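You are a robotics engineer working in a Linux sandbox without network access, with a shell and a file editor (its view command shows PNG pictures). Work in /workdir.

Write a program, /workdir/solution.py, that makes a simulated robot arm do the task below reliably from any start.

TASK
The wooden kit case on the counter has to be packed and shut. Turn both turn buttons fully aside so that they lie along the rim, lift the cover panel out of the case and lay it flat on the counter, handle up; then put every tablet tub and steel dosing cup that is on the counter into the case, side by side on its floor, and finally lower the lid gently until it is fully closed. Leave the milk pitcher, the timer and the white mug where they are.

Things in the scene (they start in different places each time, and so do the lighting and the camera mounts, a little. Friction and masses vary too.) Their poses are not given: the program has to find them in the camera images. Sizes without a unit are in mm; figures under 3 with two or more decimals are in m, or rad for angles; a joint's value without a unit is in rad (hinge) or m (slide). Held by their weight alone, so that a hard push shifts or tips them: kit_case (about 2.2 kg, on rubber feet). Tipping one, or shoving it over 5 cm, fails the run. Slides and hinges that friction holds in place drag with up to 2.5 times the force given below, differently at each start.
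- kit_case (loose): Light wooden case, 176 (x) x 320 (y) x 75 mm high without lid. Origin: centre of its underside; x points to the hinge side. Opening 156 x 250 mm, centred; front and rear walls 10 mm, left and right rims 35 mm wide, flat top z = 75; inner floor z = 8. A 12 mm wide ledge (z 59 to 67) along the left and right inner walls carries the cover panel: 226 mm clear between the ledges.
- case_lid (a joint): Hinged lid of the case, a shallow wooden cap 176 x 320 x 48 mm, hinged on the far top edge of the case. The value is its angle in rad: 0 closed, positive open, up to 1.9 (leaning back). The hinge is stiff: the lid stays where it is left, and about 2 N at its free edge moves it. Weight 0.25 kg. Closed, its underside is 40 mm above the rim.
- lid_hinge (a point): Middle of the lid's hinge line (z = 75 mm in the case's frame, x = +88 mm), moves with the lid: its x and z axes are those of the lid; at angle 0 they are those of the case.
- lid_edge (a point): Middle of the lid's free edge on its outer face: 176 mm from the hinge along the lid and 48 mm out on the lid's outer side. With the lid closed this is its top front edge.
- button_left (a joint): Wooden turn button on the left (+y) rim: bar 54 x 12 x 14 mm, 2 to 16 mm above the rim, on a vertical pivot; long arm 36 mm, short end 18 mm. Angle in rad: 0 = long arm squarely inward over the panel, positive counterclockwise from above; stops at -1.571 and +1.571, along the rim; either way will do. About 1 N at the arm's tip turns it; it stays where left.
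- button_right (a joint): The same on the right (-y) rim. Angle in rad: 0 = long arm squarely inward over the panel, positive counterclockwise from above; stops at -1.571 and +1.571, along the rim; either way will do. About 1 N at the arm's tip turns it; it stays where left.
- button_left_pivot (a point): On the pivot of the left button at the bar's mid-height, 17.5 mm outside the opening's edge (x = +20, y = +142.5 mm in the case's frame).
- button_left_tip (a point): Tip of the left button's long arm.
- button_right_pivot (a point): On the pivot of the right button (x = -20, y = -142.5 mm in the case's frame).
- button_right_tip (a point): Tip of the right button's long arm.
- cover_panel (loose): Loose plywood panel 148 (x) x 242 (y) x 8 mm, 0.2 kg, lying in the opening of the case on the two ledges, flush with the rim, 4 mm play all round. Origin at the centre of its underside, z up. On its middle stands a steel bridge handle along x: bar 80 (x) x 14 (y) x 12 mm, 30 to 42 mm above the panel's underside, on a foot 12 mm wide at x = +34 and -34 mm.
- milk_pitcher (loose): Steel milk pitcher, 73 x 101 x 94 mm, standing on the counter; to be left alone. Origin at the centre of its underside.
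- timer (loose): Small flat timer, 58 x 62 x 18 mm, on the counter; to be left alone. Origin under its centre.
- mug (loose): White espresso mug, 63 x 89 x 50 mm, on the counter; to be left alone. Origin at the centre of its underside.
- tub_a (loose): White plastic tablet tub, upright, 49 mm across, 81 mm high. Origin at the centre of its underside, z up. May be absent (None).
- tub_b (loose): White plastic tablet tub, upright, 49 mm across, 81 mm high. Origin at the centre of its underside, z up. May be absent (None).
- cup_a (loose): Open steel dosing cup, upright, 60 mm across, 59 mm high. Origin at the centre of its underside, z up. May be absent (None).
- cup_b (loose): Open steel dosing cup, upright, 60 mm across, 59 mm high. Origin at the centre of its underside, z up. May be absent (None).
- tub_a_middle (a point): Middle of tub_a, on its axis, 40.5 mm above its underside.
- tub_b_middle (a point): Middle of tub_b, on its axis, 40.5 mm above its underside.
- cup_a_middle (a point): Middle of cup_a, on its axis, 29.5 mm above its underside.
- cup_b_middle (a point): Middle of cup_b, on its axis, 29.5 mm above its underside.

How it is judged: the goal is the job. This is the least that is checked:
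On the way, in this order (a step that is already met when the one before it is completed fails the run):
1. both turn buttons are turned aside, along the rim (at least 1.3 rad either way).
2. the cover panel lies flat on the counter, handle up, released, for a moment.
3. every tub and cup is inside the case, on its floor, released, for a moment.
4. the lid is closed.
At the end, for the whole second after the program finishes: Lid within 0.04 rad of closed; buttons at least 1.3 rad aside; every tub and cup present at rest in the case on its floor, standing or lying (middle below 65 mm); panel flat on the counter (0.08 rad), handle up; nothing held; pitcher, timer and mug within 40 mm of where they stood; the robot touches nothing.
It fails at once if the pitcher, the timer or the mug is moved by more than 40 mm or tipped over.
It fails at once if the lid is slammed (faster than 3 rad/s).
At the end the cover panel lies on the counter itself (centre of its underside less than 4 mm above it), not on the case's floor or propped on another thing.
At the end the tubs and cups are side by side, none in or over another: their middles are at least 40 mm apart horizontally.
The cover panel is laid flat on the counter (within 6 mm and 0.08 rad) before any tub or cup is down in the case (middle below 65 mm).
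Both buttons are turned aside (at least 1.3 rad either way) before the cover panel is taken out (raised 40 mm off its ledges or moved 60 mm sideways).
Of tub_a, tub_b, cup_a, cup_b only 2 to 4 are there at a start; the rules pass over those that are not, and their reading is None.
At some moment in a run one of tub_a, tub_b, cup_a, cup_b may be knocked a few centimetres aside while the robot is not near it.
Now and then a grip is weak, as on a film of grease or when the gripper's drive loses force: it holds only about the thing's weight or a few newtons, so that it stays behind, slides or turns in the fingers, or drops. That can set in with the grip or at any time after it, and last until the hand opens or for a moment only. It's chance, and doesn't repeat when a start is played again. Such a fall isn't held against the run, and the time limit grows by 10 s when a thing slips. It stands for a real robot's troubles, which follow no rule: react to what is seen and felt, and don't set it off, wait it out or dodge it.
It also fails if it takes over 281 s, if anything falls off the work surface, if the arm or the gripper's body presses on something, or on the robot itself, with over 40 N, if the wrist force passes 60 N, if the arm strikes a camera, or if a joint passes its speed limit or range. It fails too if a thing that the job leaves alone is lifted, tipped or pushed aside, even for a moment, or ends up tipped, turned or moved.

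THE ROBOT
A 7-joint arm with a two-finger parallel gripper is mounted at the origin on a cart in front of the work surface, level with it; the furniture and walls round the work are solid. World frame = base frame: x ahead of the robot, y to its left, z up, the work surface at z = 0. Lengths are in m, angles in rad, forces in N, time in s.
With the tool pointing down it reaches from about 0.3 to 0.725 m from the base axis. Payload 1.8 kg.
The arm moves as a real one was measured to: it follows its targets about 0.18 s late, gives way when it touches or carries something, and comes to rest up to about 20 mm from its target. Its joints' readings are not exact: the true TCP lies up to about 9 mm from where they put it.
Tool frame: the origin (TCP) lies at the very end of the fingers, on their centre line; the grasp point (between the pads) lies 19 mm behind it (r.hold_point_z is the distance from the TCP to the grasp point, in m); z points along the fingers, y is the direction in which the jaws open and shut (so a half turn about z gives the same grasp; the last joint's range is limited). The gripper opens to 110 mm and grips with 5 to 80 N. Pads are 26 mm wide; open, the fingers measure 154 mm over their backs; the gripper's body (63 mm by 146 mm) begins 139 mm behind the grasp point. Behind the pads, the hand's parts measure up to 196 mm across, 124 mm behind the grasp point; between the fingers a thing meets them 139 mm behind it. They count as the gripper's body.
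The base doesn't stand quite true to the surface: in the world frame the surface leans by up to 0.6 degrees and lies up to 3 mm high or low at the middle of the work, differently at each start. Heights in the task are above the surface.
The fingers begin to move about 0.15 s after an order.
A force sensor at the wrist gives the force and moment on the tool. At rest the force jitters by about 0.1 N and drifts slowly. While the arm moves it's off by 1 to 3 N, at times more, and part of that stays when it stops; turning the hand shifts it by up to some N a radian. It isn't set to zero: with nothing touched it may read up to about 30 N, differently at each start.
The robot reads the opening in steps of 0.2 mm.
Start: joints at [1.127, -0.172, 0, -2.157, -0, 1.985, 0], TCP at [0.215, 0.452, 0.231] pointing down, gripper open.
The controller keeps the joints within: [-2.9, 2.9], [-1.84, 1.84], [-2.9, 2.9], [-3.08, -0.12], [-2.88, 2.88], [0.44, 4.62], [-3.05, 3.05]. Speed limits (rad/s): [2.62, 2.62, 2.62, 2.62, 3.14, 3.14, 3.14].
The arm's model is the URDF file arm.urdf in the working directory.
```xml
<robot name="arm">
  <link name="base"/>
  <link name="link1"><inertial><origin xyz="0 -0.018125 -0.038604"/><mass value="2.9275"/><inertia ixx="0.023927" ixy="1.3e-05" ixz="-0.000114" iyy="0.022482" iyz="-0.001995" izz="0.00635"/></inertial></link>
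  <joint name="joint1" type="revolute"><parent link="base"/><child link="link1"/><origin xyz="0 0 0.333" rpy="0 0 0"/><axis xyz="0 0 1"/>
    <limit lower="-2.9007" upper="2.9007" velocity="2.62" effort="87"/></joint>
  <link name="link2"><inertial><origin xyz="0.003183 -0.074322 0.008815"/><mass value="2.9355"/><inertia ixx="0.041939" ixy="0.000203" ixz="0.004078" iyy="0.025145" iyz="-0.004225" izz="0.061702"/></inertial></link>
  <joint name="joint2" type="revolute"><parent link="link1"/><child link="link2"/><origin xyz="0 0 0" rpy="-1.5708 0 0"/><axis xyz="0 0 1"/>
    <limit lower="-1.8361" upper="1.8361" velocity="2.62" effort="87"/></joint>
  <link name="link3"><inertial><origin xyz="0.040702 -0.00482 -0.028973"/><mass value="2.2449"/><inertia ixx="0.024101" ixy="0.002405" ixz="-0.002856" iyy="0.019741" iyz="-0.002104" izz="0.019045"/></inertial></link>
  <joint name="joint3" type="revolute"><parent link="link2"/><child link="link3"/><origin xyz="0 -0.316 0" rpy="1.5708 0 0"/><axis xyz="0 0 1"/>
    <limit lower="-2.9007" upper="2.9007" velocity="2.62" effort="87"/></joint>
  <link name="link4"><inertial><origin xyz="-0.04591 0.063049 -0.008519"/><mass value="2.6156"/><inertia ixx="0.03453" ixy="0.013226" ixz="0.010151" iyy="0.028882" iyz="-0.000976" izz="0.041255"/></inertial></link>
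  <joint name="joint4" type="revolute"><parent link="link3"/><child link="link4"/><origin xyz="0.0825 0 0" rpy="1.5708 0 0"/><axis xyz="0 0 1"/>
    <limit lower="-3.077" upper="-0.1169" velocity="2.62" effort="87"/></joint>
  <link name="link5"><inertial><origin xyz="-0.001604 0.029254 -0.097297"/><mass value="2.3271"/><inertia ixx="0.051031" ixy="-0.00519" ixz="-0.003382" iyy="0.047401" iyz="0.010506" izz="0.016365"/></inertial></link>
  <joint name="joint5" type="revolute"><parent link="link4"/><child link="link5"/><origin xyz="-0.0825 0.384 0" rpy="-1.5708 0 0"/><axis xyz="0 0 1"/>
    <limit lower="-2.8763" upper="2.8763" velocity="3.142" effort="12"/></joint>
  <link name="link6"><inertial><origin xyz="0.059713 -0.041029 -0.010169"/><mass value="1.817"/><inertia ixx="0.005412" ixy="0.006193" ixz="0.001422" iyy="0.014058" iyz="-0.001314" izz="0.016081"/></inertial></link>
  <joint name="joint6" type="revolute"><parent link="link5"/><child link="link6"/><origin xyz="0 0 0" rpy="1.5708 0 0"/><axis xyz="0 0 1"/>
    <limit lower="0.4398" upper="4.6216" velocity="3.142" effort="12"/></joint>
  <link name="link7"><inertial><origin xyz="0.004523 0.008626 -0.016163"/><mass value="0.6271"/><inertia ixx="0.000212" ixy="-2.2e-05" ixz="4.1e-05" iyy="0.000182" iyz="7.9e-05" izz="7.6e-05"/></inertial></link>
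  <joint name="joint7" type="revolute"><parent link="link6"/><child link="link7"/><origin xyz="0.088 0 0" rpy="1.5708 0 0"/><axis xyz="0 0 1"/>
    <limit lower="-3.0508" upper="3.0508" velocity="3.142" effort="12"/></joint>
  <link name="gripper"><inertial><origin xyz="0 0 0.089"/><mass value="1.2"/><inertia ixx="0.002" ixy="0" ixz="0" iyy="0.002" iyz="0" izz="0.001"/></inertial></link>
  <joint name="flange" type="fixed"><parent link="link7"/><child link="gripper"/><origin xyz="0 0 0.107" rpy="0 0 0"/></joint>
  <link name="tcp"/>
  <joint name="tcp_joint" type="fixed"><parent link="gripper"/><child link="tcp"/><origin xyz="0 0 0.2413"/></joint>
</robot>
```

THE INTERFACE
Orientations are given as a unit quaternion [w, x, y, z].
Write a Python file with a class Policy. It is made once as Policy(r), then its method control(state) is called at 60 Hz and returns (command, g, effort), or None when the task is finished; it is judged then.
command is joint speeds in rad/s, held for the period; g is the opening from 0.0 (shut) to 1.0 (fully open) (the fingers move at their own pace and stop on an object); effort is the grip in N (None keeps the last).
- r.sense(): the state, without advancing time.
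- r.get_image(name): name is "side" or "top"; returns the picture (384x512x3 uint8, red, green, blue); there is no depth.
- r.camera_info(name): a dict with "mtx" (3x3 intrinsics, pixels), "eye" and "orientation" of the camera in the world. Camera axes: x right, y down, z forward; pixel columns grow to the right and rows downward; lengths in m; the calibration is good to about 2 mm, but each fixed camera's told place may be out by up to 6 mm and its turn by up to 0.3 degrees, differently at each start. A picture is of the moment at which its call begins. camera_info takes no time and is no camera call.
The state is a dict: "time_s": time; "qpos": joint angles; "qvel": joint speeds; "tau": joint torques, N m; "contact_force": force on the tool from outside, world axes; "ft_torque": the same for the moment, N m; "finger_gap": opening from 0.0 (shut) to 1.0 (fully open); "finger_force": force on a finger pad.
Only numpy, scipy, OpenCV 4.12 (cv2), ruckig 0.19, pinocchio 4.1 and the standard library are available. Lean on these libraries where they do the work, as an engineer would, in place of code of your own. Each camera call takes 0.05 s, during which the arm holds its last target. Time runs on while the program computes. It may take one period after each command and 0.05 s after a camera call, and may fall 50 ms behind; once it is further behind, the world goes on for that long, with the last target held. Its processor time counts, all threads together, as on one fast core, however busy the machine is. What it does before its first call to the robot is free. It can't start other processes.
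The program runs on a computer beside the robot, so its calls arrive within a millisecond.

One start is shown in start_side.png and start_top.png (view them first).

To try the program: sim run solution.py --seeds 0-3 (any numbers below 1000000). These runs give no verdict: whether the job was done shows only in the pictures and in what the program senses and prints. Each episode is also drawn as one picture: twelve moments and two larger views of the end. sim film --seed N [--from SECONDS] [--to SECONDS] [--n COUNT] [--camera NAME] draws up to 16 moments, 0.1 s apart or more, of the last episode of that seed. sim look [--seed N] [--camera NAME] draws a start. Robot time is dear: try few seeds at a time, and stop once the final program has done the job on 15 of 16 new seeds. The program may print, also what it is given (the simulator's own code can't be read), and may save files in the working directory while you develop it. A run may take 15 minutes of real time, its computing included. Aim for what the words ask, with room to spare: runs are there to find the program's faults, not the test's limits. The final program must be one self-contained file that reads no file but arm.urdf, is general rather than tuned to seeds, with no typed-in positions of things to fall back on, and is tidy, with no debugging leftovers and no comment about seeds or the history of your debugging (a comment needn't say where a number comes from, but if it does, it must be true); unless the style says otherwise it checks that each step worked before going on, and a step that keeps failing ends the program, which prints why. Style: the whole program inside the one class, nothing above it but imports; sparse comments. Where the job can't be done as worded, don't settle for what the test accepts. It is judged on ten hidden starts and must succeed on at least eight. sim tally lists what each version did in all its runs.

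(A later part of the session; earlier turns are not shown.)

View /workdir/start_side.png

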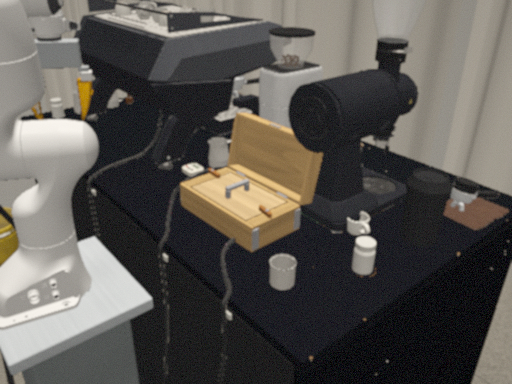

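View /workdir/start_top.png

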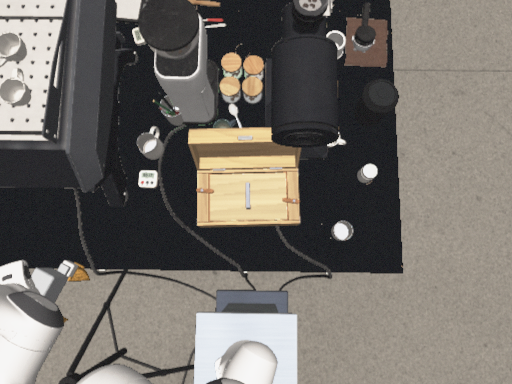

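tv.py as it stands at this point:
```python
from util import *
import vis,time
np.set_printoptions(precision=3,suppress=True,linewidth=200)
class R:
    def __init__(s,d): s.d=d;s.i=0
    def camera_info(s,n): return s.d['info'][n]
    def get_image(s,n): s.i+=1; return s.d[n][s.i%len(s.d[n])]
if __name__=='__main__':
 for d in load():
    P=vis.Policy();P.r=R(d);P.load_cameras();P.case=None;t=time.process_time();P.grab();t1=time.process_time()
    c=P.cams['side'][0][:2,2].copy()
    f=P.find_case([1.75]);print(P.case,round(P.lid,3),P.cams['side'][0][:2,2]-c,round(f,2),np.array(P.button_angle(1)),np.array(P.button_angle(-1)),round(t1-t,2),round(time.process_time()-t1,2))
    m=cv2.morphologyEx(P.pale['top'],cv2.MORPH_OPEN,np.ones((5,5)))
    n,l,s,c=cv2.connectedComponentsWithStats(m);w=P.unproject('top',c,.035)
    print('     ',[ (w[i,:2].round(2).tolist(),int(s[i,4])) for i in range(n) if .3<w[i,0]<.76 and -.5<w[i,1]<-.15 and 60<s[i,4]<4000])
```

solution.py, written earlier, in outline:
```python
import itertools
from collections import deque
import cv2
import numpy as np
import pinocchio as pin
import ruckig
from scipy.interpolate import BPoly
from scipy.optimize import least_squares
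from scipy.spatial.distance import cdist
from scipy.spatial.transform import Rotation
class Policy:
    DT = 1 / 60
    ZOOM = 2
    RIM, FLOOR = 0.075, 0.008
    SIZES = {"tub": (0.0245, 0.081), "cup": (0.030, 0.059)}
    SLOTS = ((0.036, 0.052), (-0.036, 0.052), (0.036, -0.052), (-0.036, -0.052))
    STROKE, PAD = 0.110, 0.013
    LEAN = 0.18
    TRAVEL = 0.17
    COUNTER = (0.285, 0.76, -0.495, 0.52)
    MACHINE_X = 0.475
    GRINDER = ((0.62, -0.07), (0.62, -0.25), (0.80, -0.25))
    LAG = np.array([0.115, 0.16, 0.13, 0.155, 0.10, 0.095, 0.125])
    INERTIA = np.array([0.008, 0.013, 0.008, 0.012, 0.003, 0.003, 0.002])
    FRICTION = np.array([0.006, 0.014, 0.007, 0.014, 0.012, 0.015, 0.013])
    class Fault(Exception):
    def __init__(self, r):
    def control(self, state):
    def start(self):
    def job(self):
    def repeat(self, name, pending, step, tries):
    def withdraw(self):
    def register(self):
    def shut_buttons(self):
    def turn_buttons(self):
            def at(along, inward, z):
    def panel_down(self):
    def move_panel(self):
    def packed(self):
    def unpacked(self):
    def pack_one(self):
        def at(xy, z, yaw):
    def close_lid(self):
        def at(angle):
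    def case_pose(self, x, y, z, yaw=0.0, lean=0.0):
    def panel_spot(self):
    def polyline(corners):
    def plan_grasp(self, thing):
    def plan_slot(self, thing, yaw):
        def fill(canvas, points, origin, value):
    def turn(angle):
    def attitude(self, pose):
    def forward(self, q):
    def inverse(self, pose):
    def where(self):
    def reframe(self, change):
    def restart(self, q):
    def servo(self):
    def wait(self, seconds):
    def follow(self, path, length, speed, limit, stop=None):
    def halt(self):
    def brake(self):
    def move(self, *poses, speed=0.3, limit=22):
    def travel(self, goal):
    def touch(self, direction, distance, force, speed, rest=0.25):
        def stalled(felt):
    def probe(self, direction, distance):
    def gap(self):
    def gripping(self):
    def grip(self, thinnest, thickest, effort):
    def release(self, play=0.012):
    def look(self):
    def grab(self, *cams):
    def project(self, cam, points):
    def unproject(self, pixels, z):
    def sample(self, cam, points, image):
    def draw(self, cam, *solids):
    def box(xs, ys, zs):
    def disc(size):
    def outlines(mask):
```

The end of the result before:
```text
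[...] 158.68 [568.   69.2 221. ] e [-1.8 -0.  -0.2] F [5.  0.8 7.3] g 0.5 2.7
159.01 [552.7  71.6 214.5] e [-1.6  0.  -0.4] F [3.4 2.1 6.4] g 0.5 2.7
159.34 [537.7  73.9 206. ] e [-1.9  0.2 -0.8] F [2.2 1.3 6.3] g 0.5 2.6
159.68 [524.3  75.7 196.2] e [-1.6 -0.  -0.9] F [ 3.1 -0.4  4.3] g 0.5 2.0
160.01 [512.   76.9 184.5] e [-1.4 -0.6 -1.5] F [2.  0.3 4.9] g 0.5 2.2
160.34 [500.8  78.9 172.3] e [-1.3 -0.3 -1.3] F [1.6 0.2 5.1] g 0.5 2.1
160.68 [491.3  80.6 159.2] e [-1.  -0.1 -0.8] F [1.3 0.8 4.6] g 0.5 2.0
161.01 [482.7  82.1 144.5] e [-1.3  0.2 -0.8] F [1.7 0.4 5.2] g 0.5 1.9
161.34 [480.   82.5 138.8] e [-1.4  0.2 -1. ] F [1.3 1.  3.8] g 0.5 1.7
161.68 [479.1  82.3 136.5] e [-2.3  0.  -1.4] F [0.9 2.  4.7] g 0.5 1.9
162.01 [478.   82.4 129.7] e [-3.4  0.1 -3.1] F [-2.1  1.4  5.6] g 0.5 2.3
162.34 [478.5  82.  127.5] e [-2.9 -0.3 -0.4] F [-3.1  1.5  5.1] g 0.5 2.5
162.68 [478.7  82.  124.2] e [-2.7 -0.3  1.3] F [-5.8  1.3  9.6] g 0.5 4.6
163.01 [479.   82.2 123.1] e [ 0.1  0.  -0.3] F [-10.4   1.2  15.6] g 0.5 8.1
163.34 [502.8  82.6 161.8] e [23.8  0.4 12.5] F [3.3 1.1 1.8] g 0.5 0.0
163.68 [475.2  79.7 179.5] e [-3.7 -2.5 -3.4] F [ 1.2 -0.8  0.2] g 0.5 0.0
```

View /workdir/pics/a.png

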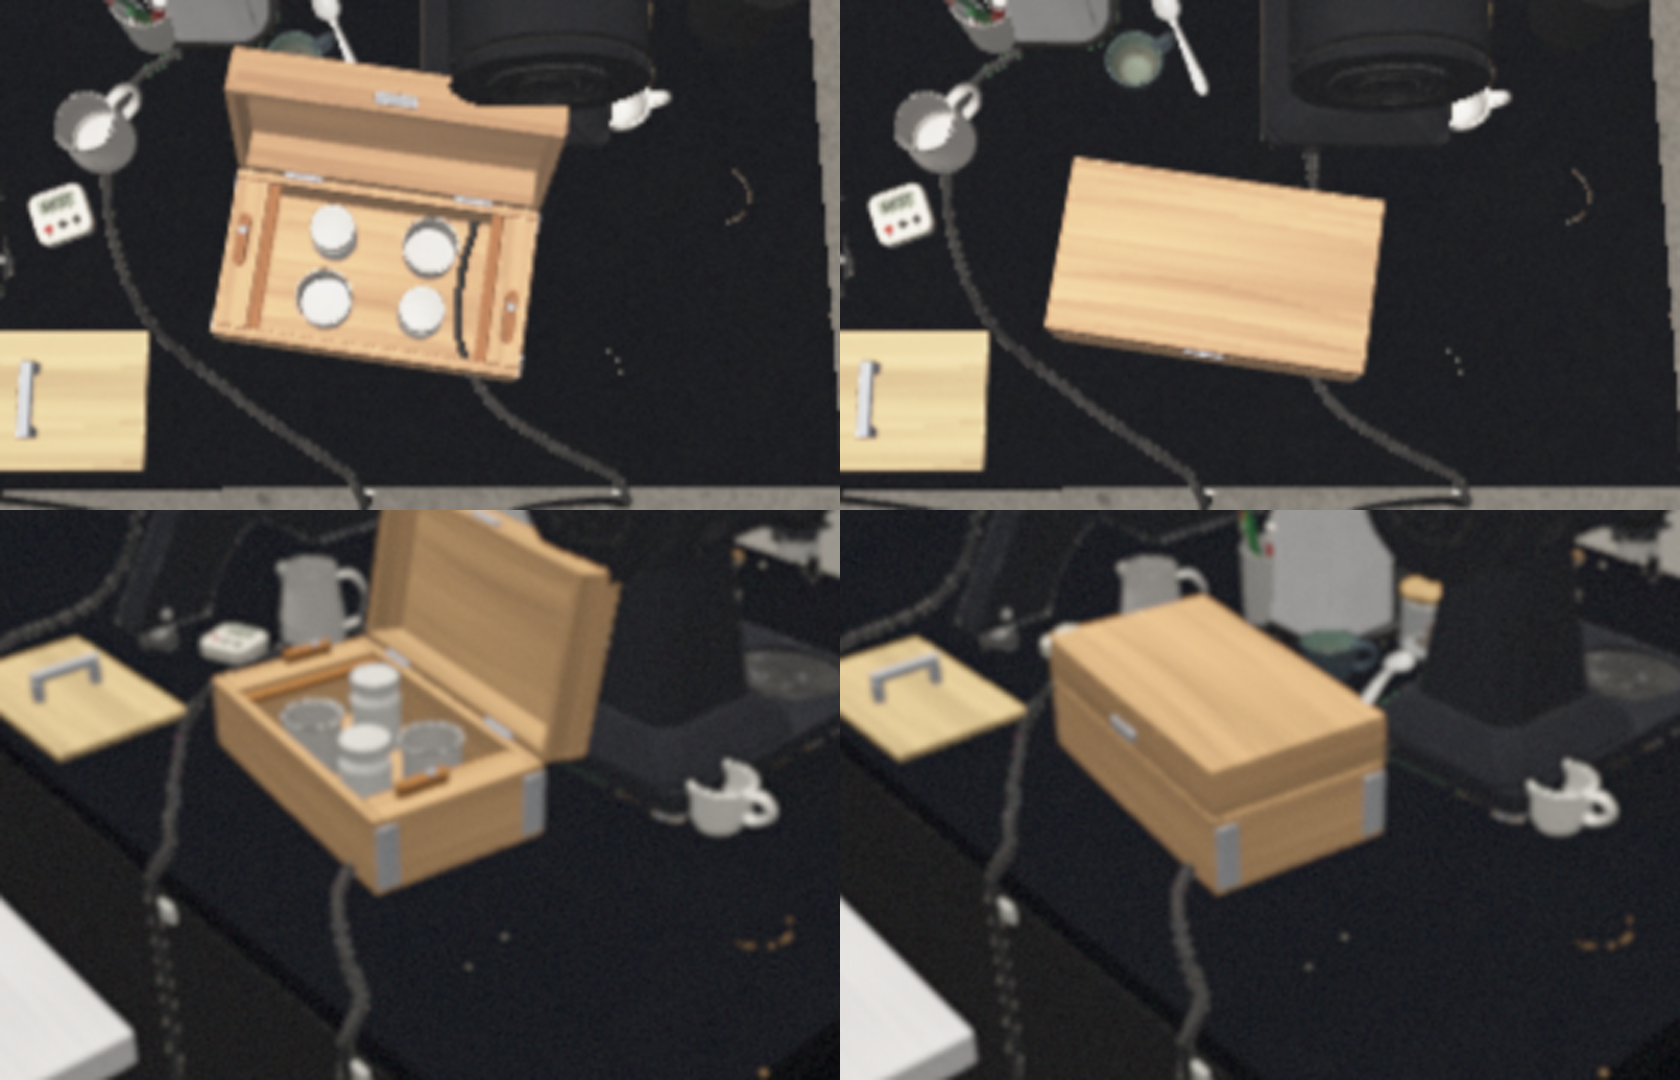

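```bash
cd /workdir; cat > exw.txt <<'E'

Base=Policy
class Policy(Base):
    L=[]
    def control(s,st):
        t=None if s.state is None else s.target.copy()
        o=super().control(st)
        if t is not None: s.L.append(np.r_[st['time_s'],st['qpos'],st['qvel'],t,s.wanted,s.past[0],st['tau']])
        if o is None: np.save('data/exc.npy',s.L)
        return o
    def job(s):
        yield from s.wait(.3)
        yield from s.travel((.48,0,.17,0,.18))
        for p,v in [((.48,0,.14,0,.18),.08),((.48,0,.22,0,.18),.3),((.48,0,.14,0,.18),.3),((.44,0,.14,0,.18),.04),((.44,.1,.14,0,.18),.3),((.5,.1,.14,0,.18),.15),((.5,.1,.2,0,.18),.15),((.5,.1,.16,0,.18),.04),((.4,-.2,.17,1,0),.3),((.55,-.35,.17,-.5,.18),.3),((.55,-.35,.13,-.5,.18),.07),((.55,-.35,.22,-.5,.18),.15),((.45,-.3,.17,0,.18),.2)]:
            yield from s.move(p,speed=v)
        yield from s.travel(s.home)
E
cat solution.py exw.txt > exc.py; sim run exc.py --seeds 2
cat > fit.py <<'E'
import numpy as np,pinocchio as pin
from scipy.signal import savgol_filter as sg
np.set_printoptions(precision=4,suppress=True,linewidth=200)
L=np.load('data/exc.npy');q=L[:,1:8];c=L[:,15:22];w=L[:,29:36]
m=pin.buildModelFromUrdf('arm.urdf');d=m.createData();m.gravity.linear[:]=0
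v=sg(q,7,4,deriv=1,delta=1/60,axis=0);a=sg(q,7,4,deriv=2,delta=1/60,axis=0)
T=np.array([pin.rnea(m,d,*x).copy() for x in zip(q,v,a)])
for j in range(7):
  for dl in (2,3,4,5):
    e=np.roll(c[:,j],dl)-q[:,j];k=abs(v[:,j])>.02;k[:10]=0
    if k.sum()<20: continue
    A=np.c_[v[:,j],np.sign(v[:,j]),np.ones(len(q)),a[:,j],T[:,j]][k]
    x=np.linalg.lstsq(A,e[k],rcond=None)[0];x0=np.linalg.lstsq(A[:,:4],e[k],rcond=None)[0];print(j,dl,x,round(np.std(A@x-e[k])*1e3,2),round(np.std(A[:,:4]@x0-e[k])*1e3,2))
f=m.getFrameId('tcp')
def fk(q): pin.framesForwardKinematics(m,d,q);return d.oMf[f].translation.copy()
E=np.array([fk(x)-fk(y) for x,y in zip(q,w)])*1e3
print('err per s',[round(np.linalg.norm(E[i:i+60],axis=1).max(),1) for i in range(0,len(E),60)])
E
python3 fit.py
cat > off.py <<'E'
from tv import *
import solution,sys
class R2:
    hold_point_z=.0189
    def __init__(s,i): s.id=i;s.n=0;s.info=pickle.load(open(f'data/info{i}.pkl','rb'))
    def camera_info(s,n): return s.info[n]
    def get_image(s,n): return cv2.imread(f'data/i{s.id}_{s.n}_{n}.png')[...,::-1]
def make(i):
    r=R2(i);P=solution.Policy(r);P.state={'qpos':np.array([1.127,-.172,0,-2.157,0,1.985,0])};P.start();P.look();return r,P
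def overlay(P,solids):
    T=[]
    for cam,sl in(('top',np.s_[230:570,300:820]),('side',np.s_[220:560,260:780])):
        o=cv2.resize(P.img[cam][...,::-1].astype(np.uint8),None,fx=2,fy=2)
        for s in solids: cv2.polylines(o,[cv2.convexHull(np.int32((P.project(cam,s)*2+.5)*8))],True,(0,255,0),1,shift=3)
        T.append(o[sl[0].start*2:sl[0].stop*2,sl[1].start*2:sl[1].stop*2])
    return np.hstack(T)
if __name__=='__main__':
    r,P=make(sys.argv[1]);O=[]
    for n in sys.argv[2:]:
        r.n=int(n);P.look();print(P.case,P.lid,P.handle,[(t['kind'],t['lying'],t['base'],t['middle'],t['fit']) for t in P.things]);O.append(overlay(P,[*P.case_solids(P.case,P.lid)]+[t['solid'] for t in P.things]))
    cv2.imwrite('pics/a.png',np.vstack(O))
E
python3 off.py 27418 6 7
```

View /workdir/pics/a.png

```text
seed 2: ran (24.85 s)
  peaks (forces smoothed over 0.04 s; joint_speed as a share of its limit): {'wrist_N': 3.85, 'joint_speed': 0.49}
seed 2 drawn, picture: /workdir/pics/film_29_2.png
1 run
0 2 [0.1583 0.0073 0.0005 0.0052 0.0056] 5.87 6.02
0 3 [0.1425 0.0071 0.0003 0.0026 0.0062] 5.34 5.54
0 4 [0.1266 0.0069 0.0002 0.0003 0.0066] 5.03 5.27
0 5 [ 0.1105  0.0067  0.0001 -0.0017  0.0068] 4.89 5.16
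1 2 [ 0.1986  0.0127 -0.0082  0.0162  0.0032] 10.94 11.4
1 3 [ 0.188   0.0123 -0.0081  0.014   0.0031] 9.4 9.9
1 4 [ 0.1772  0.0118 -0.008   0.0117  0.0029] 8.23 8.74
1 5 [ 0.1661  0.0112 -0.0079  0.0095  0.0027] 7.5 7.98
3 2 [ 0.2046  0.0083 -0.0008  0.0205 -0.0055] 13.66 14.25
3 3 [ 0.1936  0.0081 -0.0006  0.0177 -0.0047] 12.09 12.58
3 4 [ 0.182   0.0078 -0.0005  0.0148 -0.004 ] 10.89 11.28
3 5 [ 0.1698  0.0075 -0.0004  0.0121 -0.0034] 10.07 10.39
4 2 [0.1245 0.0232 0.0022 0.0055 0.0304] 3.0 3.06
4 3 [0.1141 0.0227 0.0022 0.0039 0.0285] 2.92 2.97
4 4 [0.1021 0.0224 0.0022 0.0023 0.0271] 2.92 2.96
4 5 [0.0886 0.0221 0.0022 0.0007 0.0261] 2.96 3.0
5 2 [ 0.1378  0.0223 -0.0053  0.0077 -0.0354] 8.44 10.75
5 3 [ 0.1264  0.0217 -0.0051  0.0066 -0.0294] 8.17 9.87
5 4 [ 0.1142  0.0212 -0.0049  0.0054 -0.0243] 8.19 9.38
5 5 [ 0.1011  0.0207 -0.0048  0.0042 -0.0198] 8.38 9.18
6 2 [ 0.1551  0.0183 -0.0048  0.0084 -1.2766] 7.14 7.65
6 3 [ 0.1397  0.018  -0.0047  0.0062 -1.4159] 6.32 7.03
6 4 [ 0.124   0.0177 -0.0046  0.0041 -1.5181] 5.95 6.79
6 5 [ 0.108   0.0175 -0.0046  0.0022 -1.5927] 5.86 6.79
err per s [np.float64(1.7), np.float64(2.6), np.float64(13.5), np.float64(18.3), np.float64(27.6), np.float64(30.8), np.float64(15.6), np.float64(6.6), np.float64(10.1), np.float64(11.8), np.float64(21.5), np.float64(18.0), np.float64(12.0), np.float64(12.7), np.float64(6.2), np.float64(4.9), np.float64(16.2), np.float64(31.0), np.float64(13.9), np.float64(9.3), np.float64(8.0), np.float64(3.7), np.float64(4.0), np.float64(2.8)]
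[ 0.507 -0.003 -0.146] 1.7759318420108652 [ 0.378  0.368  0.044 -0.011  0.   ] [('cup', False, 0.008, array([0.486, 0.055, 0.037]), np.float64(0.56)), ('cup', False, 0.008, array([ 0.54 , -0.06 ,  0.037]), np.float64(0.5576923076923077)), ('tub', False, 0.008, array([ 0.469, -0.049,  0.048]), np.float64(0.6363636363636364)), ('tub', False, 0.008, array([0.556, 0.045, 0.048]), np.float64(0.5869565217391305))]
[ 0.507 -0.003 -0.148] 0.05167420190406751 [ 0.378  0.368  0.044 -0.008  0.   ] []
```

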